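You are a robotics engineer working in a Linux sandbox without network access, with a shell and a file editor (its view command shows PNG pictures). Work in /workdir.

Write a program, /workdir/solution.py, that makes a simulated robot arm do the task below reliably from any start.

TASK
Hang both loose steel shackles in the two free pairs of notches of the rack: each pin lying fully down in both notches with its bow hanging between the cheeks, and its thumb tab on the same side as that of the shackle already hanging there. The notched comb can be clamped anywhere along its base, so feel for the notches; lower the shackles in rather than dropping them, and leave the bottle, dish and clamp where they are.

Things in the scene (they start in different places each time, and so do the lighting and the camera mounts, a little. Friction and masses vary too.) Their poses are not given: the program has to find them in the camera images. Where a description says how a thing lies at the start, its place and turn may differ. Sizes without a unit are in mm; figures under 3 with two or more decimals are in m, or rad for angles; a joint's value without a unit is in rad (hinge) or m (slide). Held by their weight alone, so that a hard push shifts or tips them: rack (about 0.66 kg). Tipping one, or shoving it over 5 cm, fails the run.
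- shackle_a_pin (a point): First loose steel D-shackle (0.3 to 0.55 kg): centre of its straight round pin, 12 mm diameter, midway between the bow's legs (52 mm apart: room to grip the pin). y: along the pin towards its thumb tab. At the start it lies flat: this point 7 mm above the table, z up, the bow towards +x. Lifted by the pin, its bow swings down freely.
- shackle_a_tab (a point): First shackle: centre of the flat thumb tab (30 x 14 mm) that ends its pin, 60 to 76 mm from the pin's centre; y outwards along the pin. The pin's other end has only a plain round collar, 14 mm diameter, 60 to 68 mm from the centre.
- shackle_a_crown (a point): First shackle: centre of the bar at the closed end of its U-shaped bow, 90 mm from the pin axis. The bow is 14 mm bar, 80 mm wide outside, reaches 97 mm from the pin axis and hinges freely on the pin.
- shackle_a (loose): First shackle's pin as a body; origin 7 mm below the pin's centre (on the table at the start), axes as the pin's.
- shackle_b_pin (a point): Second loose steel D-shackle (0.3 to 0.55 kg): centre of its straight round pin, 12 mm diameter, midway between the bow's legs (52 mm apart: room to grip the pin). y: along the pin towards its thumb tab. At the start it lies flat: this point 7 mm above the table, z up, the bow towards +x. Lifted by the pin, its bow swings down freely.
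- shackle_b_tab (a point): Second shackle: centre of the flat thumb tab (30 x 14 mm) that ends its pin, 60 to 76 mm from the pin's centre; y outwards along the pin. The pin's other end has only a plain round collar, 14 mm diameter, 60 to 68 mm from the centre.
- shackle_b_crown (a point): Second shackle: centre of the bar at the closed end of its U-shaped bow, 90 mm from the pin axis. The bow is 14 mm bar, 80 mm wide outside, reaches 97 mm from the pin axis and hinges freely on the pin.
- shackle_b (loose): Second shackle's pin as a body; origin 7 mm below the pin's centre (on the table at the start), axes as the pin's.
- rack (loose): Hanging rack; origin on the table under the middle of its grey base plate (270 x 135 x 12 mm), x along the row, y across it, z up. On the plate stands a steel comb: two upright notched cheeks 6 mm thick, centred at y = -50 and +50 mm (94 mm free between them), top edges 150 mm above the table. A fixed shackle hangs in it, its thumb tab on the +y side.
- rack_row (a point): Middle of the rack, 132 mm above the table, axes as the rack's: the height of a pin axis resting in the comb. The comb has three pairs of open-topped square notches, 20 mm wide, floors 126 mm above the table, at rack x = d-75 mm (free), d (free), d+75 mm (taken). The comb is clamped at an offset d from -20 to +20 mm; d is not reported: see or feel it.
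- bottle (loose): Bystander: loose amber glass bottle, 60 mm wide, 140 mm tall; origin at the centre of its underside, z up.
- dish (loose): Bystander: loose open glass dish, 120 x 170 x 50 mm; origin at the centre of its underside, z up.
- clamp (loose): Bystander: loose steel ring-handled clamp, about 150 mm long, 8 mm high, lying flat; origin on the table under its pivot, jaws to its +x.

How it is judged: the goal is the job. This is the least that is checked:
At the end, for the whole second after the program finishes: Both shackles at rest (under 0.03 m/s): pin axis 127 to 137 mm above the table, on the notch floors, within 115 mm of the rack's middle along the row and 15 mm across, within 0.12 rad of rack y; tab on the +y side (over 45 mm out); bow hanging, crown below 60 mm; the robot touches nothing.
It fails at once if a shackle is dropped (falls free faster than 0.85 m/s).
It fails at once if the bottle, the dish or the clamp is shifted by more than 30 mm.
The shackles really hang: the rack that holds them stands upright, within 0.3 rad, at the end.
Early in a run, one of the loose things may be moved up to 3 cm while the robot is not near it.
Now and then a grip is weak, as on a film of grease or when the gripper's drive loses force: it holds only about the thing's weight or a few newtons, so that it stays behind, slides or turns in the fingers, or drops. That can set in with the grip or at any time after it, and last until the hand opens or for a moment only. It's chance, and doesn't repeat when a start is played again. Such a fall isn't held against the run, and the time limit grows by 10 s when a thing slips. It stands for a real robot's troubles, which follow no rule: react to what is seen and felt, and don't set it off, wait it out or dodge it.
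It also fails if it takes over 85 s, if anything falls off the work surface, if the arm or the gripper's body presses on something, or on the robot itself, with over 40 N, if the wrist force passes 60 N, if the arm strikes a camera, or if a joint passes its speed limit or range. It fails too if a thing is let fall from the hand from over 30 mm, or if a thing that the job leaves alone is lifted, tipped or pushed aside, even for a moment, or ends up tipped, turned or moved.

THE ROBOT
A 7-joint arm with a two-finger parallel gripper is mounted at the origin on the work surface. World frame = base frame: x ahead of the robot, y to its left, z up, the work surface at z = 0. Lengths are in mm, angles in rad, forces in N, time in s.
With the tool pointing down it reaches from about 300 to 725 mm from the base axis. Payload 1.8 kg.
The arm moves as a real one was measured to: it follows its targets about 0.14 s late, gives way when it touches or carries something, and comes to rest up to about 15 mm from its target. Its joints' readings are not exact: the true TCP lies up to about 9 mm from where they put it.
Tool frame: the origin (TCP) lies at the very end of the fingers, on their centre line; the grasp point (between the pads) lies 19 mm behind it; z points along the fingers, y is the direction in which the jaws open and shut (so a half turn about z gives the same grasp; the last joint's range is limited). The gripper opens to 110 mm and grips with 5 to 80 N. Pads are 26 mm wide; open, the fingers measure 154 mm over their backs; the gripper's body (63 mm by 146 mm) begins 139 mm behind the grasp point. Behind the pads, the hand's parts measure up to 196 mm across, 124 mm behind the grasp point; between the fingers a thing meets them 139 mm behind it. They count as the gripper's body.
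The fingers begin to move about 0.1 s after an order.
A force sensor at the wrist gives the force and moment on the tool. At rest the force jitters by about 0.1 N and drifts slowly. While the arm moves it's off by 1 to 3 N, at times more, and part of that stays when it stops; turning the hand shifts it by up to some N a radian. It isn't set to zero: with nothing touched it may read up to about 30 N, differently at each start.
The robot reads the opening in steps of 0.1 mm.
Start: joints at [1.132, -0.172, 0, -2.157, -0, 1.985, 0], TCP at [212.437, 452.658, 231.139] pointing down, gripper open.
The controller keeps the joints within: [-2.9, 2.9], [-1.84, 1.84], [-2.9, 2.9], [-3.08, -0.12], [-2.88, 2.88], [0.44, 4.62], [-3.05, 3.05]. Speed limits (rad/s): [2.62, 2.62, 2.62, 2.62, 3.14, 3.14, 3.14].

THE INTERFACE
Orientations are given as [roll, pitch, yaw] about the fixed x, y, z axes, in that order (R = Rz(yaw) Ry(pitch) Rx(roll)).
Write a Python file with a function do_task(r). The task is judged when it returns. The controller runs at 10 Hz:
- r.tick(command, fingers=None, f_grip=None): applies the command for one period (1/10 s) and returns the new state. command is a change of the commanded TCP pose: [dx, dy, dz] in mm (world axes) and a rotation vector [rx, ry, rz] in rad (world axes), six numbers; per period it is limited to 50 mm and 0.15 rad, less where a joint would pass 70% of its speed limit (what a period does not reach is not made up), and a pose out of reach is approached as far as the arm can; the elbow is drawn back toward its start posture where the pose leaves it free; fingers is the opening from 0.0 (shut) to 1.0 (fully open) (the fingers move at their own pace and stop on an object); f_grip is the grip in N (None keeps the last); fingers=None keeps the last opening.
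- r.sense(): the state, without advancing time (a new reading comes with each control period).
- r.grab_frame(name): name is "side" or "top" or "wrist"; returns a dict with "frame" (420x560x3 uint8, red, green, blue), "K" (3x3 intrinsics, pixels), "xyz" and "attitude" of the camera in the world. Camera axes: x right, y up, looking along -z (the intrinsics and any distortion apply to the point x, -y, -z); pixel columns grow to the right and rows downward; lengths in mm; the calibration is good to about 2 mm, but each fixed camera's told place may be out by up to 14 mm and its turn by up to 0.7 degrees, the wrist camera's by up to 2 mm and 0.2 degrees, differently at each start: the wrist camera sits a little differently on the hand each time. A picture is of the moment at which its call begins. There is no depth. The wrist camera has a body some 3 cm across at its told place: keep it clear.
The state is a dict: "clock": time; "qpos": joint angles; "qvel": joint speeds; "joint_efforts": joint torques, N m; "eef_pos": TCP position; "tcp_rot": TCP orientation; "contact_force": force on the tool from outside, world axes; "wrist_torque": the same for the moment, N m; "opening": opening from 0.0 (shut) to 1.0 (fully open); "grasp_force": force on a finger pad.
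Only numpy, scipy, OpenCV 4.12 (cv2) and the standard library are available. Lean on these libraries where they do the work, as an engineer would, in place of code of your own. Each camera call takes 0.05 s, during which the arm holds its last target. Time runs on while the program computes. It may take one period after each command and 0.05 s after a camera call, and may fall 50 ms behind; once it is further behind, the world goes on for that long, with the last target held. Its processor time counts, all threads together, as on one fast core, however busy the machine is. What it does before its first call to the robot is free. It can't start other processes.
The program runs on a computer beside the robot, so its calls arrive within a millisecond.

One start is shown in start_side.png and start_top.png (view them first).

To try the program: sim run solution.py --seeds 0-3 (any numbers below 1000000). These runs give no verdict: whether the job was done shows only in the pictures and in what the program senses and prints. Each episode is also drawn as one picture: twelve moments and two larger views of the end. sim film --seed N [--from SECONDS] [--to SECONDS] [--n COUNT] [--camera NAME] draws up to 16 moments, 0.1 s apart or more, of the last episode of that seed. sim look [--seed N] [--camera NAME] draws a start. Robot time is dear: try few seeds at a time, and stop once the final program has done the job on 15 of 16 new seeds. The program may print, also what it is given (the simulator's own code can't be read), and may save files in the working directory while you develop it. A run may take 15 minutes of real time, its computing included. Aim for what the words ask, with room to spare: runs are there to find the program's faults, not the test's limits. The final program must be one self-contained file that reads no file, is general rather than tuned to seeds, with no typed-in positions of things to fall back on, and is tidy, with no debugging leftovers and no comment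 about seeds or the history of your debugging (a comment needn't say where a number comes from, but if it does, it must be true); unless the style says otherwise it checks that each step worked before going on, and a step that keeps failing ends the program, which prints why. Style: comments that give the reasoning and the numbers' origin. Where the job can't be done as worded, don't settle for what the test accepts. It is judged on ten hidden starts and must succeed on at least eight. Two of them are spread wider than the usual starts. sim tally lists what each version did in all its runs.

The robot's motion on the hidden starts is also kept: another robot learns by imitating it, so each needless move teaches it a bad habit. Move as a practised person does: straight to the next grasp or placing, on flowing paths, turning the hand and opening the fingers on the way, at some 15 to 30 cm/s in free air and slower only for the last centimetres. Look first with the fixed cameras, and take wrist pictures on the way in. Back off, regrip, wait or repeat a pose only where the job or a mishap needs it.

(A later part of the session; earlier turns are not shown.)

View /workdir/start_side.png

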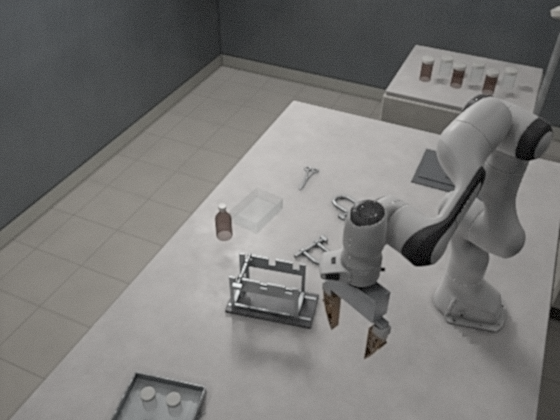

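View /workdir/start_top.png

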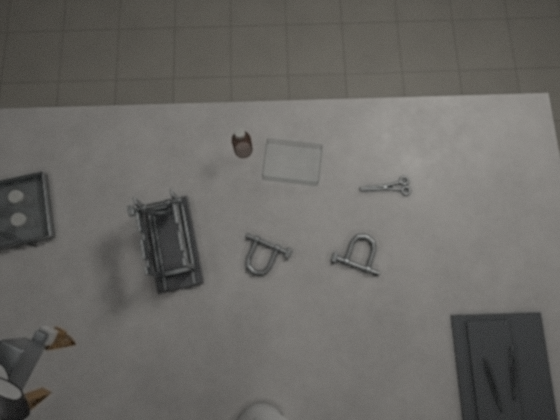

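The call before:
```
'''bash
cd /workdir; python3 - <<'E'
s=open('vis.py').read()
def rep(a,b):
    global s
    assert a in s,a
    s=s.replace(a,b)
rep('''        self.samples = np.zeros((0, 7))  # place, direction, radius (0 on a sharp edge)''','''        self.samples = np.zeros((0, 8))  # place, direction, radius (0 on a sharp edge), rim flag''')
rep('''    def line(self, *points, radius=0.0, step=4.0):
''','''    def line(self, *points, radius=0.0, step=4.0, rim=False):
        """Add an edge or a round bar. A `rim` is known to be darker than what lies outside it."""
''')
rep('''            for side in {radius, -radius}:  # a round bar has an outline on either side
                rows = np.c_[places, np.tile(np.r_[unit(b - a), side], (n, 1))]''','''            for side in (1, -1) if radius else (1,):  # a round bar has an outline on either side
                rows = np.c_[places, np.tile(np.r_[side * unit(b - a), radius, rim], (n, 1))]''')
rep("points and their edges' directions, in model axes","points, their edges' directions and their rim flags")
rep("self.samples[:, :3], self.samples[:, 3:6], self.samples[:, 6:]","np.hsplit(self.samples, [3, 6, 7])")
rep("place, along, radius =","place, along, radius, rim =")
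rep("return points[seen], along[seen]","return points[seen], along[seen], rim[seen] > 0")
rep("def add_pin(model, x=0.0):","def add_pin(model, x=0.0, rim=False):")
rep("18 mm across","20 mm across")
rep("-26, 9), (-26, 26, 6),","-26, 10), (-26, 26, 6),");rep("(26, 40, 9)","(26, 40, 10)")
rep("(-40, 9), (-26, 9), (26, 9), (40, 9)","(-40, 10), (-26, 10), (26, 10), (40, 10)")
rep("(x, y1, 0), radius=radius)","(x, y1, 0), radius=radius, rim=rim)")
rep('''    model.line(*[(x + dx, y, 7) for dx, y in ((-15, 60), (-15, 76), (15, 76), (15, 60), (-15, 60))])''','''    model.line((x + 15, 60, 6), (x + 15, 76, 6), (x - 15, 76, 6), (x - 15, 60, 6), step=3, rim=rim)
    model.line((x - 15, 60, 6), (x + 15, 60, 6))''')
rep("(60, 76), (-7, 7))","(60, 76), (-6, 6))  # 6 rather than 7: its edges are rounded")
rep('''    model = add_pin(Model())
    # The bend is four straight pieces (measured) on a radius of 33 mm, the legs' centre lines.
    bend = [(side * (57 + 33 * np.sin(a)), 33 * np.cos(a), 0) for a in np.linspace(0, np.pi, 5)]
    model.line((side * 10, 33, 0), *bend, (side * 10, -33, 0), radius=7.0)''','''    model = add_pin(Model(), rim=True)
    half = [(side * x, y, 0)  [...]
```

View /workdir/m.png

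```text
shackles [((0.63), 221, 1, array([519., -86.,   7.])), ((0.6), 221, 1, array([ 511., -282.,    7.])), ((0.24), 221, 1, array([ 513., -271.,    7.])), ((0.24), 221, 1, array([651., 272.,   7.]))]
1 [693.1 200.7 132.3] [ 0.     0.    -0.412] 0.51 498 [840.  28.   0.] 0.123923548 0.11557395400000003
shackles [((0.54), 221, 1, array([568., -32.,   7.])), ((0.45), 221, 1, array([ 560., -361.,    7.])), ((0.28), 221, 1, array([ 132., -639.,    7.])), ((0.25), 221, 1, array([568., -34.,   7.]))]
2 [623.  238.2 132.1] [-0.001 -0.001  0.069] 0.51 498 None 0.106091881 0.09492442699999992
shackles [((0.61), 221, 1, array([ 429., -259.,    7.])), ((0.6), 221, 1, array([ 494., -106.,    7.])), ((0.24), 221, 1, array([ 746., -347.,    7.])), ((0.23), 221, 1, array([472., -76.,   7.]))]
3 [566.  272.8 131.9] [-0.001 -0.    -0.251] 0.56 504 [752.  40.   0.] 0.10568026100000005 0.0849317329999999
shackles [((0.48), 221, 1, array([ 552., -406.,    7.])), ((0.48), 221, 1, array([ 555., -198.,    7.])), ((0.27), 175, 1, array([187., 649.,   7.])), ((0.23), 221, 1, array([ 738., -330.,    7.]))]
4 [635.7 218.9 131.8] [-0.001 -0.    -0.092] 0.48 499 None 0.11524238399999998 0.0904456950000001
shackles [((0.52), 221, 1, array([583.,  25.,   7.])), ((0.47), 221, 1, array([ 412., -393.,    7.])), ((0.27), 221, 1, array([ 686., -340.,    7.])), ((0.21), 221, 1, array([ 417., -388.,    7.]))]
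5 [553.7 229.2 132.3] [-0.001  0.    -0.062] 0.54 497 [740.  60.   0.] 0.11085697299999997 0.08461025300000014
shackles [((0.57), 221, 1, array([ 451., -413.,    7.])), ((0.53), 221, 1, array([518., -44.,   7.])), ((0.27), 219, 1, array([411., 333.,   7.])), ((0.23), 221, 1, array([ 674., -422.,    7.]))]
6 [520.6 296.3 132.2] [-0.     0.001 -0.273] 0.52 498 None 0.11259068399999994 0.08398675199999994
shackles [((0.6), 221, 1, array([463., -99.,   7.])), ((0.46), 221, 1, array([ 483., -351.,    7.])), ((0.25), 221, 1, array([ 458., -313.,    7.])), ((0.22), 221, 1, array([ 707., -367.,    7.]))]
7 [654.  157.2 131.9] [ 0.    -0.     0.233] 0.49 477 None 0.119543446 0.10579132999999996
shackles [((0.56), 221, 1, array([ 583., -151.,    7.])), ((0.43), 221, 1, array([ 424., -308.,    7.])), ((0.23), 221, 1, array([ 656., -366.,    7.])), ((0.2), 221, 1, array([467., 359.,   7.]))]
8 [534.5 314.9 132.1] [0.  0.  0.1] 0.59 498 None 0.11019287300000014 0.09401403599999991
shackles [((0.52), 221, 1, array([ 451., -369.,    7.])), ((0.5), 221, 1, array([ 404., -147.,    7.])), ((0.26), 221, 1, array([ 694., -415.,    7.])), ((0.25), 221, 1, array([ 450., -361.,    7.]))]
9 [525.7 166.8 132. ] [-0.001 -0.    -0.32 ] 0.45 514 None 0.11384926399999973 0.09248560599999989
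shackles [((0.57), 221, 1, array([ 513., -231.,    7.])), ((0.48), 221, 1, array([ 507., -497.,    7.]))]
10 [525.9 122.5 131.8] [-0.001 -0.001 -0.306] 0.56 501 [820.  48.   0.] 0.10783639199999984 0.05502092100000011
shackles [((0.59), 221, 1, array([548.,  44.,   7.])), ((0.48), 221, 1, array([ 586., -306.,    7.])), ((0.3), 195, 1, array([ 107., -658.,    7.])), ((0.27), 210, 1, array([  99., -660.,    7.]))]
11 [466.1 323.2 132.2] [ 0.001 -0.    -0.221] 0.55 504 [804.  60.   0.] 0.12025471600000026 0.09865072799999997
shackles [((0.56), 221, 1, array([566., -42.,   7.])), ((0.43), 221, 1, array([ 526., -473.,    7.])), ((0.25), 221, 1, array([545., 189.,   7.])), ((0.23), 221, 1, array([552., -27.,   7.]))]
12 [617.5 239.9 132. ] [-0.    -0.001 -0.131] 0.56 500 None 0.119436506 0.09875121800000031
shackles [((0.55), 220, 1, array([ 546., -378.,    7.])), ((0.49), 221, 1, array([ 510., -169.,    7.])), ((0.21), 221, 1, array([ 686., -346.,    7.])), ((0.2), 221, 1, array([ 506., -156.,    7.]))]
0 [610.  156.4 132. ] [-0.001  0.    -0.348] 0.52 503 None 0.11584934499999999 0.09696771700000006
0 [606.7 162.5 133.5] [ 0.005  0.    -0.328] 0.84 63 0.015592316000000217
1 [606.6 161.8 136.7] [ 0.006 -0.003 -0.335] 0.69 200 0.01752896599999998
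2 [606.7 161.4 137.1] [ 0.008 -0.004 -0.335] 0.66 239 0.017686957000000003
3 [606.9 160.8 137.4] [ 0.006 -0.008 -0.336] 0.67 352 0.021676008999999663
4 [606.9 160.6 137.8] [ 0.007 -0.008 -0.336] 0.68 339 0.020191297999999858
5 [607.  160.5 137.4] [ 0.006 -0.007 -0.336] 0.7 332 0.019983977999999958
6 [606.9 160.6 137.7] [ 0.007 -0.008 -0.337] 0.74 371 0.020424797999999633
7 [607.  160.9 138. ] [ 0.011 -0.008 -0.337] 0.7 420 0.02148890800000025
8 [607.  159.9 138. ] [ 0.007 -0.009 -0.334] 0.75 318 0.02013042800000031
9 [ 520.7 -144.9   13.5] [-0.    -0.001  0.031] 0.52 217 0.015773595999999834
10 [ 520.6 -145.2   13.1] [ 0.    -0.001  0.031] 0.51 213 0.01576271699999987
11 [ 520.7 -145.4   12.4] [-0.    -0.002  0.031] 0.46 188 0.015608156000000317
seed 0: ran (22.94 s, 0.24 s of it while the program computed)
  peaks (forces smoothed over 0.04 s; joint_speed as a share of its limit): {'wrist_N': 7.83, 'joint_speed': 0.32}
  printed:
    At 21.5 s the pin met no notch floor; looking for the shackle.
    Stopped: todo.
    tag 343053
    5.39 touch [ 3.9  2.6 -8. ] 5.51
    5.79 grip 7.97 61.36
    11.49 seat [ 1.2 -0.9 -1. ]
    12.14 after [607.7 159.8 135.1] [-0.005 -0.003 -0.334] sh=0.56 n=101 [ 0.8 -0.3 -3. ]
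    15.44 touch [ 1.7 -0.1 -9. ] 8.62
    15.84 grip 7.97 60.81
seed 0 drawn, picture: /workdir/pics/film_4_0.png
1 run
   0.17 comb top [(0.52), (0.43), (0.33), (0.3)]
   0.29 shackles [((0.55), 220, 1, ([ 546., -378.,    7.])), ((0.49), 221, 1, ([ 510., -169.,    7.])), ((0.21), 221, 1, ([ 686., -346.,    7.])), ((0.2), 221, 1, ([ 506., -156.,    7.]))]
   0.29 survey [610.  156.4 132. ] [-0.001  0.    -0.348] sh=0.52 n=503 None
0.39 | 213 453 231 1.13| e -0.0 0.0 0.0 | 0 -0 0| f 0.0 0.0 0.0 | 110.0 0
0.49 | 213 453 231 1.13| e -0.2 0.1 -0.0 | 0 -0 0| f -0.1 0.3 -0.1 | 110.0 0
0.59 | 215 451 231 1.13| e -0.9 -0.7 0.4 | 1 -1 -1| f -1.3 0.7 -0.3 | 110.0 0
0.69 | 218 448 229 1.11| e -1.6 -3.2 2.3 | 3 -4 -3| f -1.5 1.5 0.0 | 110.0 0
0.79 | 224 438 226 1.07| e -2.6 -6.5 4.8 | 8 -9 -3| f -1.3 2.0 -1.2 | 110.0 0
0.89 | 233 423 225 1.02| e -3.8 -9.4 6.1 | 9 -14 -4| f -1.0 0.3 -1.8 | 110.0 0
0.99 | 244 401 226 0.96| e -5.8 -10.7 5.2 | 8 -16 -5| f -0.1 1.5 -1.1 | 110.0 0
1.09 | 256 375 228 0.89| e -7.5 -9.6 2.6 | 5 -14 -7| f 0.2 0.5 -0.2 | 110.0 0
1.19 | 266 347 232 0.82| e -8.0 -7.2 -0.7 | 2 -11 -7| f 1.0 -0.3 -0.1 | 110.0 0
1.29 | 275 320 234 0.75| e -7.3 -5.1 -3.2 | -2 -8 -7| f -1.0 -0.8 0.1 | 110.0 0
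1.39 | 284 293 235 0.68| e -5.8 -3.6 -4.3 | -5 -4 -8| f 0.4 1.1 -0.2 | 110.0 0
1.49 | 292 267 235 0.61| e -4.2 -2.6 -3.9 | -7 -1 -8| f 1.0 0.8 0.5 | 110.0 0
1.59 | 301 241 234 0.54| e -3.0 -1.8 -2.6 | -7 0 -9| f -0.2 1.1 0.8 | 110.0 0
1.69 | 310 216 232 0.47| e -2.2 -1.2 -1.0 | -7 2 -10| f 0.6 -0.8 -0.9 | 110.0 0
1.79 | 320 190 231 0.40| e -1.7 -0.7 0.3 | -6 2 -10| f -1.0 0.4 -0.9 | 110.0 0
1.89 | 330 165 230 0.33| e -1.5 -0.3 1.0 | -6 3 -10| f 2.4 -0.2 0.3 | 110.0 0
1.99 | 340 139 230 0.26| e -1.3 -0.0 1.1 | -6 4 -11| f 1.1 0.3 0.2 | 110.0 0
2.09 | 349 114 230 0.19| e -0.8 0.3 1.3 | -7 5 -11| f 1.2 -0.2 0.2 | 110.0 0
2.19 | 357 88 229 0.12| e 1.8 1.0 2.4 | -6 4 -11| f -0.0 -0.3 -0.4 | 110.0 0
2.29 | 363 63 228 0.05| e 5.9 1.4 3.1 | -8 3 -12| f 2.1 0.2 0.1 | 110.0 0
2.39 | 369 38 229 -0.02| e 9.7 0.8 1.7 | -12 7 -13| f 0.1 -1.8 -1.1 | 110.0 0
2.49 | 377 14 232 -0.09| e 11.9 -0.4 -0.9 | -16 14 -14| f -1.0 -0.7 -0.7 | 110.0 0
2.59 | 386 -9 234 -0.16| e 12.6 -1.7 -3.4 | -18 21 -14| f -0.8 -1.3 0.4 | 110.0 0
2.69 | 396 -34 236 -0.23| e 12.2 -2.5 -4.6 | -15 24 -14| f -0.1 -0.8 -0.1 | 110.0 0
2.79 | 407 -59 235 -0.30| e 11.1 -2.3 -4.5 | -7 23 -15| f 1.4 -0.4 -1.4 | 110.0 0
2.89 | 419 -85 234 -0.37| e 10.0 -0.9 -3.4 | 5 18 -17| f 0.8 -2.8 1.0 | 110.0 0
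2.99 | 430 -112 233 -0.44| e 9.1 0.8 -1.9 | 17 11 -18| f 0.6 -3.4 0.4 | 110.0 0
3.09 | 440 -137 231 -0.51| e 8.4 0.6 -0.5 | 20 4 -19| f 1.4 1.4 0.6 | 110.0 0
3.19 | 451 -161 230 -0.58| e 7.6 -0.0 0.5 | 18 -2 -18| f 0.7 -2.3 0.7 | 110.0 0
3.29 | 462 -186 229 -0.64| e 6.7 -0.6 1.2 | 13 -4 -18| f 1.5 -1.7 -0.3 | 110.0 0
3.39 | 473 -211 227 -0.71| e 5.8 -1.0 1.0 | 8 -3 -17| f -0.2 -2.2 1.1 | 110.0 0
3.49 | 484 -235 221 -0.78| e 5.0 -1.6 0.1 | 5 -2 -16| f 1.3 -0.4 -0.3 | 110.0 0
3.59 | 495 -259 211 -0.85| e 4.3 -2.3 -1.2 | 2 -0 -15| f -0.1 -1.1 0.8 | 110.0 0
   3.64 shackle [ 548.4 -366.4   14.7] [ 0.002  0.001 -2.731] sh=0.57 n=221 205
3.74 | 508 -293 191 -0.96| e 5.8 -6.3 -3.3 | 2 -5 -28| f 0.1 -2.2 0.0 | 110.0 0
3.84 | 519 -315 175 -1.03| e 5.3 -9.3 -4.3 | 1 -5 -26| f 2.0 -1.5 0.9 | 110.0 0
3.94 | 528 -336 158 -1.08| e 5.6 -5.9 -1.8 | 5 -10 -26| f 0.0 -2.0 -1.6 | 110.0 0
   3.99 shackle [ 548.  -367.    14.5] [ 0.003  0.002 -2.73 ] sh=0.52 n=221 143
4.09 | 539 -356 133 -1.13| e 5.6 -0.7 2.7 | 11 -19 -29| f 1.1 -3.5 0.7 | 110.0 0
4.19 | 545 -363 116 -1.15| e 2.4 -1.0 3.2 | 12 -19 -28| f 2.1 -3.9 0.7 | 110.0 0
4.29 | 548 -366 97 -1.16| e -0.3 -0.2 4.7 | 11 -18 -25| f 0.2 -2.0 -0.1 | 84.2 0
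   4.34 shackle [ 547.9 -367.9   14.9] [ 0.002  0.003 -2.73 ] sh=0.59 n=197 82
4.44 | 551 -369 73 -1.16| e -2.9 2.0 3.0 | 8 -17 -18| f 0.5 -2.2 -0.0 | 46.5 0
4.54 | 553 -370 59 -1.16| e -5.3 3.4 0.6 | 7 -12 -13| f 1.6 -1.0 -0.5 | 44.3 0
4.64 | 554 -371 44 -1.16| e -5.8 3.7 0.7 | 5 -8 -9| f 1.9 -1.9 -0.4 | 44.0 0
   4.69 shackle [ 547.6 -368.1   13. ] [ 0.001  0.004 -2.732] sh=0.59 n=169 29
4.79 | 552 -371 26 -1.16| e -3.7 3.3 1.9 | 2 -8 -5| f 0.2 -2.4 -0.9 | 44.0 0
4.89 | 551 -371 19 -1.16| e -3.0 2.8 2.3 | 0 -5 -2| f 0.7 -2.3 -0.1 | 44.0 0
4.99 | 551 -369 14 -1.16| e -2.8 1.5 2.2 | -3 -1 -0| f 1.1 -2.2 -0.2 | 44.0 0
5.09 | 551 -368 11 -1.16| e -3.0 0.2 1.6 | -6 3 2| f 0.2 -1.9 -0.7 | 44.0 0
5.19 | 551 -367 9 -1.16| e -3.4 -1.0 1.3 | -9 7 4| f 0.2 -2.9 -0.2 | 44.0 0
5.29 | 551 -366 7 -1.16| e -3.8 -2.1 0.9 | -12 11 6| f 0.7 -2.4 -0.2 | 44.0 0
   5.39 touch [ 3.9  2.6 -8. ] 5.51
5.39 | 551 -365 5 -1.16| e -3.9 -2.6 0.1 | -13 13 7| f -0.8 -0.7 5.2 | 44.0 3
5.49 | 551 -366 5 -1.16| e -3.8 -2.6 -0.1 | -12 12 7| f 0.2 -1.2 4.3 | 44.0 2
5.59 | 550 -367 5 -1.16| e -2.9 -1.2 -0.1 | -7 9 6| f -1.7 -2.2 4.8 | 18.1 4
5.69 | 550 -368 5 -1.16| e -2.4 -0.2 -0.1 | -5 8 6| f -0.0 -1.9 3.1 | 8.0 61
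   5.79 grip 7.97 61.36
5.79 | 550 -368 5 -1.16| e -2.4 -0.2 -0.0 | -5 8 6| f -0.0 -2.0 4.2 | 8.0 61
5.89 | 550 -368 5 -1.16| e -2.4 -0.2 -0.1 | -6 8 6| f -0.2 -1.8 3.6 | 8.0 61
5.99 | 550 -368 5 -1.16| e -2.4 -0.1 -0.0 | -6 8 6| f 0.6 -1.6 2.1 | 8.0 61
6.09 | 550 -368 5 -1.16| e -2.4 -0.1 1.1 | -4 7 5| f 0.9 -1.9 -0.8 | 8.0 60
6.19 | 550 -368 6 -1.16| e -2.4 -0.1 5.5 | -2 6 4| f 0.6 -2.1 -3.8 | 8.0 60
6.29 | 549 -368 10 -1.16| e -1.9 -0.3 11.8 | -0 3 2| f -0.0 -3.1 -4.1 | 8.0 60
6.39 | 548 -367 20 -1.16| e -0.3 -0.6 16.1 | 0 -2 -0| f 0.1 -2.4 -5.2 | 8.0 60
6.49 | 546 -367 38 -1.16| e 1.1 -1.0 16.6 | -2 -5 -1| f -1.5 -2.0 -6.0 | 8.0 60
6.59 | 546 -367 61 -1.16| e 1.6 -1.1 13.6 | -4 -4 -1| f -0.6 -3.0 -5.2 | 8.0 60
6.69 | 546 -367 85 -1.16| e 1.7 -1.2 9.6 | -5 -2 -1| f 2.5 -2.4 -3.4 | 8.0 60
   6.74 held [-0.5 -0.7 -6.7] [3.124 0.    1.572] sh=0.70 n=60
6.84 | 547 -365 116 -1.16| e 0.9 -2.3 9.5 | -5 5 -3| f 1.6 -3.2 -3.8 | 8.0 60
6.94 | 548 -360 134 -1.14| e -0.4 -3.4 10.8 | -5 3 -1| f 0.7 -2.6 -4.3 | 8.0 60
7.04 | 551 -350 154 -1.10| e -1.6 -3.7 10.6 | -4 -0 1| f 0.4 -4.1 -4.2 | 8.0 60
7.14 | 553 -334 175 -1.02| e -2.0 -2.6 10.1 | -6 -3 4| f -0.4 -2.5 -2.2 | 8.0 60
7.24 | 557 -313 196 -0.92| e -2.5 -1.0 9.0 | -8 -3 9| f 0.3 -2.2 -6.2 | 8.0 60
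7.34 | 561 -287 217 -0.80| e -4.3 -0.4 7.1 | -9 -0 15| f 3.4 -3.4 -3.7 | 8.0 60
7.44 | 567 -259 236 -0.67| e -6.8 -2.3 4.3 | -9 3 18| f -0.2 0.9 -4.1 | 8.0 60
7.54 | 572 -229 250 -0.55| e -8.3 -4.7 1.8 | -8 6 18| f 1.8 -0.2 -3.7 | 8.0 60
7.64 | 574 -201 257 -0.43| e -7.7 -6.3 0.7 | -6 5 18| f 0.3 -2.1 -3.9 | 8.0 60
7.74 | 575 -174 259 -0.31| e -5.5 -6.9 1.1 | -5 1 18| f 0.2 -0.4 -3.6 | 8.0 60
7.84 | 575 -146 257 -0.19| e -2.1 -7.1 2.6 | -5 -6 18| f 1.7 -0.6 -4.1 | 8.0 60
7.94 | 575 -119 256 -0.07| e 1.3 -7.4 4.4 | -5 -13 18| f 0.1 -0.1 -3.3 | 8.0 60
8.04 | 576 -92 255 0.06| e 3.7 -7.7 5.2 | -5 -17 18| f 0.1 -0.8 -5.8 | 8.0 60
8.14 | 578 -65 255 0.18| e 5.2 -8.0 4.8 | -3 -17 18| f -0.9 -1.8 -4.9 | 8.0 60
8.24 | 580 -38 256 0.30| e 6.0 -8.1 3.5 | -1 -15 18| f 1.4 -0.2 -3.8 | 8.0 60
8.34 | 582 -12 257 0.42| e 7.1 -8.0 2.7 | 2 -12 18| f 0.2 -1.8 -2.4 | 8.0 60
8.44 | 583 15 258 0.54| e 9.1 -7.5 2.3 | 4 -8 18| f -0.5 -1.5 -4.8 | 8.0 60
   8.49 held [-0.4 -0.5 -6.9] [3.134 0.    1.568] sh=0.58 n=60
   8.49 comb [607.3 160.4 137.9] [ 0.006 -0.008 -0.335] sh=0.70 n=443 [583.  15. 258.]
8.59 | 583 50 259 0.73| e 13.9 -2.6 0.8 | 9 -2 47| f 0.0 -1.4 -6.2 | 8.0 60
8.69 | 585 74 262 0.85| e 14.9 -0.0 -1.7 | 12 6 48| f -0.4 -1.9 -5.2 | 8.0 60
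8.79 | 589 103 265 0.97| e 12.9 0.1 -2.5 | 12 14 41| f 2.1 0.5 -4.6 | 8.0 60
   8.84 held [-0.3 -0.4 -6.8] [3.132 0.    1.568] sh=0.52 n=60
   8.84 comb [607.1 160.3 138. ] [ 0.007 -0.009 -0.336] sh=0.66 n=404 [589. 103. 265.]
8.94 | 595 137 269 1.13| e 9.7 -0.0 -2.7 | 7 17 54| f -1.7 0.5 -4.7 | 8.0 60
9.04 | 599 151 268 1.19| e 7.6 0.2 -2.3 | 5 13 48| f -0.8 0.9 -3.2 | 8.0 60
9.14 | 603 159 266 1.22| e 4.3 -0.3 -0.4 | 3 8 43| f 0.4 1.2 -3.5 | 8.0 60
   9.19 held [-0.4 -0.4 -6.7] [ 3.129 -0.     1.567] sh=0.53 n=60
   9.19 comb [607.  160.2 138.3] [ 0.009 -0.01  -0.336] sh=0.70 n=317 [603. 159. 266.]
9.29 | 608 161 261 1.23| e -1.1 -0.2 1.5 | -0 1 32| f 0.9 0.5 -4.4 | 8.0 60
9.39 | 609 159 255 1.23| e -2.1 2.2 1.4 | 1 -7 27| f -1.2 -0.5 -3.8 | 8.0 60
9.49 | 611 157 247 1.23| e -4.1 3.7 -0.5 | 1 -11 22| f -0.9 -0.3 -3.3 | 8.0 60
   9.54 held [-0.4 -0.6 -6.8] [ 3.13  -0.001  1.572] sh=0.50 n=60
   9.54 comb [606.9 160.4 137.8] [ 0.007 -0.011 -0.337] sh=0.70 n=306 [611. 157. 247.]
9.64 | 614 158 233 1.24| e -7.0 2.9 -4.2 | 0 -10 15| f 1.7 -1.4 -3.1 | 8.0 60
9.74 | 615 160 220 1.24| e -7.9 1.1 -4.2 | -1 -6 10| f 0.3 -0.2 -4.0 | 8.0 60
9.84 | 614 161 204 1.23| e -6.9 -0.4 -2.2 | -1 -4 6| f 0.1 0.5 -3.8 | 8.0 60
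   9.89 held [-0.4 -0.7 -6.7] [3.128 0.    1.573] sh=0.47 n=60
   9.89 comb [607.  160.3 138. ] [ 0.007 -0.011 -0.336] sh=0.67 n=267 [614. 161. 204.]
9.99 | 610 163 184 1.23| e -2.9 -1.3 -1.0 | 1 -7 1| f -1.1 1.8 -5.7 | 8.0 60
10.09 | 608 162 173 1.23| e -1.1 -1.2 -1.0 | 1 -6 -0| f 0.3 0.2 -4.9 | 8.0 60
10.19 | 607 161 165 1.23| e 0.6 -0.3 -0.3 | 3 -5 -1| f -0.6 1.3 -4.9 | 8.0 60
10.29 | 606 160 159 1.23| e 1.7 0.8 0.2 | 4 -4 -1| f -0.3 -0.4 -4.9 | 8.0 60
10.39 | 605 159 155 1.23| e 1.9 1.8 0.1 | 5 -2 -1| f -0.1 0.2 -5.3 | 8.0 60
10.49 | 606 159 153 1.23| e 1.5 2.5 -0.6 | 6 1 -1| f -0.0 -0.3 -4.7 | 8.0 60
10.59 | 606 158 152 1.23| e 1.0 2.8 -1.7 | 7 3 -2| f 0.0 0.1 -4.2 | 8.0 60
10.69 | 607 158 150 1.23| e 0.6 2.9 -2.6 | 8 5 -2| f 0.3 -0.2 -3.7 | 8.0 60
10.79 | 607 158 148 1.23| e 0.2 2.8 -2.9 | 9 5 -2| f -1.0 -0.6 -4.2 | 8.0 60
10.89 | 607 158 146 1.23| e -0.1 2.8 -2.8 | 10 5 -3| f 0.2 -0.3 -4.3 | 8.0 60
10.99 | 608 158 143 1.23| e -0.4 2.8 -2.6 | 11 5 -3| f -0.3 0.1 -4.8 | 8.0 60
11.09 | 608 158 140 1.23| e -0.8 2.9 -2.3 | 12 4 -3| f 0.0 -0.5 -4.7 | 8.0 60
11.19 | 608 158 137 1.23| e -1.0 2.9 -2.1 | 12 4 -3| f -0.6 0.3 -4.9 | 8.0 60
11.29 | 608 159 135 1.23| e -1.0 2.5 -2.1 | 10 3 -3| f -0.5 -0.3 -4.7 | 8.0 60
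11.39 | 608 159 132 1.23| e -0.9 1.8 -2.1 | 7 2 -2| f -0.2 -0.2 -4.5 | 8.0 60
   11.49 seat [ 1.2 -0.9 -1. ]
11.49 | 608 160 130 1.23| e -0.8 1.3 -2.3 | 5 2 -2| f -1.6 -0.3 1.9 | 8.0 60
11.59 | 608 160 130 1.23| e -1.1 1.1 -0.1 | 3 2 -1| f -0.8 -0.3 -0.2 | 8.0 60
11.69 | 609 161 131 1.23| e -1.8 0.5 -0.6 | 1 4 -1| f -0.4 -0.5 0.3 | 32.6 0
11.79 | 610 161 132 1.23| e -2.7 -0.3 -1.8 | -1 6 -0| f -0.1 -0.2 -0.3 | 42.6 0
11.89 | 611 162 133 1.23| e -3.5 -0.8 -3.2 | -2 9 -0| f 0.2 -0.7 -0.7 | 43.9 0
11.99 | 612 162 136 1.23| e -4.8 -1.4 -3.4 | -3 13 -0| f 0.1 0.1 -0.9 | 44.0 0
12.09 | 612 162 143 1.23| e -4.8 -1.3 -1.6 | -3 12 0| f 0.7 0.3 -1.7 | 44.0 0
   12.14 comb [607.  160.2 138.1] [ 0.007 -0.011 -0.336] sh=0.68 n=263 [612. 162. 143.]
   12.14 after [607.7 159.8 135.1] [-0.005 -0.003 -0.334] sh=0.56 n=101 [ 0.8 -0.3 -3. ]
12.24 | 611 162 163 1.23| e -4.1 -0.7 3.2 | -1 10 1| f 0.2 0.9 -1.6 | 44.0 0
12.34 | 610 161 180 1.23| e -2.7 0.3 3.4 | -0 7 -0| f 0.2 1.2 0.1 | 44.0 0
12.44 | 609 158 197 1.24| e -2.3 0.9 -0.3 | -0 8 -3| f -1.2 1.4 1.9 | 44.0 0
12.54 | 607 152 208 1.24| e -2.6 0.7 -4.7 | -0 10 -6| f -0.4 2.1 1.4 | 44.0 0
12.64 | 606 140 213 1.26| e -5.0 -0.8 -8.1 | 2 9 -9| f -0.7 2.0 1.4 | 44.0 0
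12.74 | 602 122 212 1.28| e -7.1 -1.9 -7.3 | 5 3 -10| f -0.2 0.7 1.5 | 44.0 0
12.84 | 595 97 209 1.31| e -6.9 -0.9 -3.8 | 7 -10 -9| f -1.4 1.3 0.2 | 44.0 0
12.94 | 587 69 206 1.34| e -6.5 1.8 -0.6 | 7 -18 -6| f 0.2 -0.2 -0.4 | 44.0 0
13.04 | 578 39 204 1.37| e -5.6 5.1 1.2 | 6 -20 -4| f 0.9 -0.9 0.7 | 44.0 0
13.14 | 569 11 203 1.40| e -3.9 7.2 1.6 | 4 -18 -3| f 0.5 -1.6 0.3 | 44.0 0
13.24 | 560 -15 203 1.43| e -2.0 8.0 1.2 | 2 -14 -2| f -0.3 0.6 -0.6 | 44.0 0
13.34 | 550 -41 202 1.46| e -0.1 8.0 0.2 | 0 -9 -2| f 0.9 -0.4 0.8 | 44.0 0
   13.39 shackle [ 520.6 -142.9   12.8] [-0.002 -0.001  0.018] sh=0.43 n=135 195
13.49 | 537 -75 194 1.51| e 1.5 3.4 -2.9 | -2 -3 5| f -1.9 1.3 0.7 | 44.0 0
13.59 | 530 -99 183 1.54| e 1.2 0.8 -3.7 | -3 2 2| f 0.5 -0.3 -1.2 | 44.0 0
13.69 | 521 -120 168 1.56| e 4.1 1.1 -3.5 | -4 5 5| f -0.8 -0.7 -0.2 | 44.0 0
   13.74 shackle [ 520.8 -144.2   14.3] [-0.003 -0.     0.031] sh=0.54 n=188 155
13.84 | 512 -136 147 1.58| e 10.8 2.5 -5.3 | -6 5 6| f -2.1 -1.8 0.8 | 44.0 0
13.94 | 511 -138 133 1.58| e 10.7 0.3 -6.8 | -6 9 -1| f -2.0 -0.4 0.5 | 44.0 0
14.04 | 512 -139 117 1.59| e 8.6 -3.4 -6.5 | -5 9 -1| f -1.1 0.8 0.4 | 44.0 0
   14.09 shackle [ 520.8 -145.    13.7] [-0.003  0.001  0.032] sh=0.60 n=188 103
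14.19 | 515 -139 92 1.60| e 5.9 -4.7 -6.5 | -3 4 -1| f -1.0 0.1 0.2 | 44.0 0
14.29 | 518 -140 75 1.60| e 3.0 -4.3 -6.5 | -2 5 -3| f -0.1 0.7 1.0 | 44.0 0
14.39 | 519 -141 57 1.60| e 1.4 -3.8 -5.1 | -1 2 -3| f -0.1 -0.5 -0.2 | 44.0 0
   14.44 shackle [ 520.8 -145.1   12.9] [-0.004  0.001  0.031] sh=0.55 n=175 43
14.54 | 519 -143 35 1.60| e 1.4 -2.0 -2.9 | 1 -5 -3| f -0.3 -0.3 -0.7 | 44.0 0
14.64 | 520 -144 25 1.60| e 1.1 -0.9 -1.7 | 1 -6 -2| f -0.5 -0.4 -0.8 | 44.0 0
14.74 | 520 -145 18 1.60| e 0.8 -0.1 -0.7 | 1 -6 -2| f -0.7 -0.4 -0.7 | 44.0 0
14.84 | 520 -145 15 1.60| e 0.4 0.4 -0.5 | 1 -5 -1| f -0.9 0.1 -0.7 | 44.0 0
14.94 | 521 -146 13 1.60| e -0.4 0.6 -1.2 | 0 -3 -1| f -0.9 -0.4 -0.2 | 44.0 0
15.04 | 522 -146 12 1.60| e -1.2 0.6 -2.5 | 0 -1 -0| f -1.0 -0.1 -0.0 | 44.0 0
15.14 | 523 -146 10 1.60| e -1.8 0.5 -3.6 | -0 1 -0| f -1.1 0.2 0.1 | 44.0 0
15.24 | 523 -145 8 1.60| e -2.0 0.3 -4.0 | -0 1 -0| f -0.1 0.4 -0.1 | 44.0 0
15.34 | 522 -145 5 1.60| e -1.6 0.1 -4.0 | -1 2 -1| f -0.9 -0.1 -0.4 | 44.0 0
   15.44 touch [ 1.7 -0.1 -9. ] 8.62
15.44 | 523 -145 4 1.60| e -1.7 0.1 -4.9 | -1 2 -0| f -3.4 0.5 8.3 | 44.0 4
15.54 | 523 -145 4 1.60| e -1.8 0.1 -0.1 | -2 3 0| f -3.3 0.4 6.5 | 44.0 3
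15.64 | 524 -145 4 1.60| e -3.2 0.1 -0.6 | -1 7 -0| f -0.1 -0.1 0.7 | 18.1 0
15.74 | 524 -145 4 1.60| e -3.1 -0.1 -0.4 | -2 7 0| f 0.0 -0.1 0.6 | 8.0 61
   15.84 grip 7.97 60.81
15.84 | 524 -145 4 1.60| e -3.1 -0.1 -0.4 | -3 7 1| f -0.2 0.1 1.8 | 8.0 61
15.94 | 524 -145 4 1.60| e -3.1 -0.1 -0.4 | -4 7 1| f -0.4 0.1 2.8 | 8.0 61
16.04 | 524 -145 4 1.60| e -3.1 -0.1 -0.3 | -4 7 2| f -0.3 -0.4 2.2 | 8.0 61
16.14 | 524 -145 4 1.60| e -3.2 -0.1 1.0 | -5 8 2| f 0.0 -0.2 -0.8 | 8.0 61
16.24 | 524 -145 5 1.60| e -2.7 -0.5 5.3 | -6 6 2| f 0.3 -0.6 -3.3 | 8.0 60
16.34 | 522 -143 9 1.60| e -0.7 -1.9 11.0 | -9 0 1| f 0.2 -0.8 -4.3 | 8.0 60
16.44 | 521 -142 21 1.60| e 0.3 -3.4 14.4 | -14 -5 0| f -2.0 -1.4 -4.5 | 8.0 60
16.54 | 521 -141 40 1.60| e -0.5 -4.1 14.2 | -16 -5 -3| f -1.0 0.4 -4.2 | 8.0 60
16.64 | 523 -141 63 1.60| e -1.9 -3.9 11.2 | -16 -2 -8| f 0.6 0.3 -2.9 | 8.0 60
16.74 | 523 -142 86 1.60| e -2.6 -3.4 7.6 | -14 2 -13| f 0.5 0.7 -3.9 | 8.0 60
   16.79 held [ 0.  -0.7 -6.8] [ 3.13  -0.     1.572] sh=0.65 n=60
16.89 | 520 -142 115 1.60| e 0.5 -2.8 8.6 | -13 1 -13| f 0.1 -1.2 -4.1 | 8.0 60
16.99 | 517 -138 133 1.60| e 4.1 -2.4 10.6 | -12 -7 -8| f -1.5 -1.7 -4.8 | 8.0 60
17.09 | 517 -129 154 1.59| e 4.1 -1.4 10.0 | -10 -8 -2| f -0.1 -2.2 -3.5 | 8.0 60
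17.19 | 521 -113 176 1.57| e 1.6 -0.1 8.2 | -8 -3 1| f 0.3 -2.8 -4.2 | 8.0 60
17.29 | 524 -90 197 1.54| e -0.7 -0.1 6.6 | -6 0 2| f -1.2 -1.1 -4.0 | 8.0 60
17.39 | 526 -62 218 1.51| e -1.3 -1.8 6.0 | -4 1 -1| f -0.3 -0.2 -4.3 | 8.0 60
17.49 | 526 -33 235 1.48| e -0.4 -4.3 5.8 | -1 0 -4| f 0.3 1.2 -4.9 | 8.0 60
17.59 | 526 -4 248 1.45| e 0.6 -5.9 5.4 | 3 1 -6| f -0.7 1.4 -4.0 | 8.0 60
17.69 | 527 23 257 1.42| e 1.3 -5.9 4.8 | 6 3 -6| f -1.3 0.8 -3.7 | 8.0 60
   17.74 held [ 0.8 -0.5 -6.9] [3.133 0.001 1.569] sh=0.58 n=60
   17.74 comb [607.5 159.1 138.1] [ 0.003 -0.009 -0.336] sh=0.74 n=331 [527.  23. 257.]
17.84 | 526 57 262 1.38| e 4.0 -0.1 3.2 | 9 7 -13| f 0.4 -0.3 -3.6 | 8.0 60
17.94 | 525 81 264 1.35| e 6.5 3.3 1.7 | 10 7 -7| f -0.9 0.7 -2.9 | 8.0 60
18.04 | 525 108 265 1.32| e 8.2 2.6 0.8 | 9 6 -6| f -1.5 -0.2 -3.9 | 8.0 60
   18.09 held [ 0.8 -0.6 -6.9] [3.136 0.001 1.57 ] sh=0.47 n=60
   18.09 comb [607.3 159.9 138.6] [ 0.005 -0.005 -0.336] sh=0.72 n=395 [525. 108. 265.]
18.19 | 526 144 265 1.28| e 8.5 3.0 0.7 | 4 4 -15| f -1.8 -1.4 -5.1 | 8.0 60
18.29 | 529 162 265 1.25| e 7.2 3.2 0.9 | -0 1 -13| f 0.4 0.6 -3.7 | 8.0 60
18.39 | 532 176 264 1.24| e 4.7 2.1 1.6 | -3 -1 -12| f 0.1 1.9 -2.9 | 8.0 60
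   18.44 held [ 0.1 -0.3 -6.7] [3.129 0.002 1.564] sh=0.57 n=60
   18.44 comb [607.1 160.6 138.3] [ 0.006 -0.005 -0.336] sh=0.70 n=341 [532. 176. 264.]
18.54 | 536 183 263 1.23| e 0.3 0.9 2.1 | -5 -4 -10| f -0.4 0.9 -3.1 | 8.0 60
18.64 | 537 183 259 1.23| e -0.4 1.7 1.6 | -3 -10 -7| f -1.0 0.7 -4.1 | 8.0 60
18.74 | 538 182 254 1.23| e -1.6 3.3 -0.8 | -0 -14 -3| f -0.3 -0.5 -2.5 | 8.0 60
   18.79 held [-0.1 -0.5 -6.7] [3.127 0.001 1.568] sh=0.65 n=60
   18.79 comb [607.  160.7 138.3] [ 0.006 -0.005 -0.335] sh=0.70 n=331 [538. 182. 254.]
18.89 | 541 182 242 1.23| e -4.7 2.9 -5.8 | -1 -14 1| f 0.5 0.2 -2.8 | 8.0 60
18.99 | 543 184 230 1.23| e -6.3 1.4 -6.3 | -2 -9 2| f 0.3 -0.9 -3.8 | 8.0 60
19.09 | 542 185 214 1.24| e -5.8 0.2 -3.8 | -1 -7 2| f -0.6 -0.7 -5.1 | 8.0 60
   19.14 held [-0.3 -0.8 -6.8] [3.131 0.    1.573] sh=0.53 n=60
   19.14 comb [606.8 161.  138.8] [ 0.006 -0.005 -0.337] sh=0.68 n=320 [542. 185. 214.]
19.24 | 539 186 193 1.24| e -2.5 -0.7 -1.9 | 1 -9 2| f -1.6 0.3 -4.0 | 8.0 60
19.34 | 537 186 181 1.24| e -1.2 -0.9 -1.9 | 1 -7 2| f -0.3 -0.4 -6.1 | 8.0 60
19.44 | 536 186 170 1.23| e 0.3 -0.4 -1.0 | 1 -6 1| f -0.6 0.7 -5.1 | 8.0 60
   19.49 held [-0.4 -0.7 -6.9] [3.137 0.001 1.571] sh=0.50 n=60
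   19.49 comb [607.  160.8 138.6] [ 0.004 -0.004 -0.337] sh=0.66 n=315 [536. 186. 170.]
19.59 | 534 185 160 1.23| e 2.1 0.5 -0.5 | 2 -5 0| f -0.2 0.5 -4.9 | 8.0 60
19.69 | 534 185 157 1.23| e 2.0 0.9 -1.0 | 2 -3 1| f -0.3 -0.1 -4.7 | 8.0 60
19.79 | 534 185 155 1.23| e 1.7 1.0 -1.5 | 1 -1 1| f -0.4 0.2 -4.2 | 8.0 60
19.89 | 535 185 153 1.23| e 1.3 1.0 -2.3 | 1 1 2| f -0.6 -0.2 -4.1 | 8.0 60
19.99 | 535 185 151 1.23| e 0.9 0.8 -2.8 | 1 2 2| f 0.2 -0.0 -3.8 | 8.0 60
20.09 | 536 185 149 1.23| e 0.6 0.6 -3.0 | 1 2 2| f 0.3 -0.2 -4.3 | 8.0 60
20.19 | 536 185 146 1.23| e 0.3 0.4 -2.9 | 1 2 1| f -0.0 -0.0 -3.6 | 8.0 60
20.29 | 536 185 144 1.23| e 0.1 0.2 -2.8 | 1 1 1| f -0.1 0.0 -3.9 | 8.0 60
20.39 | 536 185 141 1.23| e -0.1 0.1 -2.6 | 1 1 1| f -0.0 0.1 -3.8 | 8.0 60
20.49 | 536 185 138 1.23| e -0.2 0.0 -2.5 | 1 1 1| f -0.6 0.0 -4.2 | 8.0 60
20.59 | 537 186 136 1.23| e -0.3 0.0 -2.5 | 1 0 1| f 0.6 -0.0 -4.3 | 8.0 60
20.69 | 537 185 133 1.23| e -0.4 0.0 -2.5 | 1 0 1| f 0.5 0.1 -4.3 | 8.0 60
20.79 | 537 185 131 1.23| e -0.4 0.1 -2.6 | 1 0 1| f -0.3 -0.3 -4.1 | 8.0 60
20.89 | 537 185 130 1.23| e -0.5 0.1 -3.9 | 1 1 1| f -1.0 -0.8 0.6 | 8.0 60
20.99 | 537 186 130 1.23| e -1.3 -0.1 -6.3 | 1 3 1| f -1.0 -0.3 -0.7 | 8.0 60
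21.09 | 538 186 130 1.23| e -1.5 -0.2 -8.2 | 1 4 1| f -0.9 -0.3 0.2 | 8.0 60
21.19 | 538 186 130 1.23| e -1.6 -0.2 -9.5 | 1 5 1| f -1.1 -0.3 1.0 | 8.0 60
21.29 | 538 186 130 1.23| e -1.6 -0.2 -10.2 | 2 5 1| f -1.1 0.0 1.1 | 8.0 60
21.39 | 538 186 130 1.23| e -1.6 -0.2 -10.4 | 2 5 1| f -1.4 -0.0 1.8 | 8.0 60
21.49 | 538 186 130 1.23| e -1.6 -0.2 -10.4 | 2 5 1| f -1.5 0.1 2.0 | 8.0 60
```

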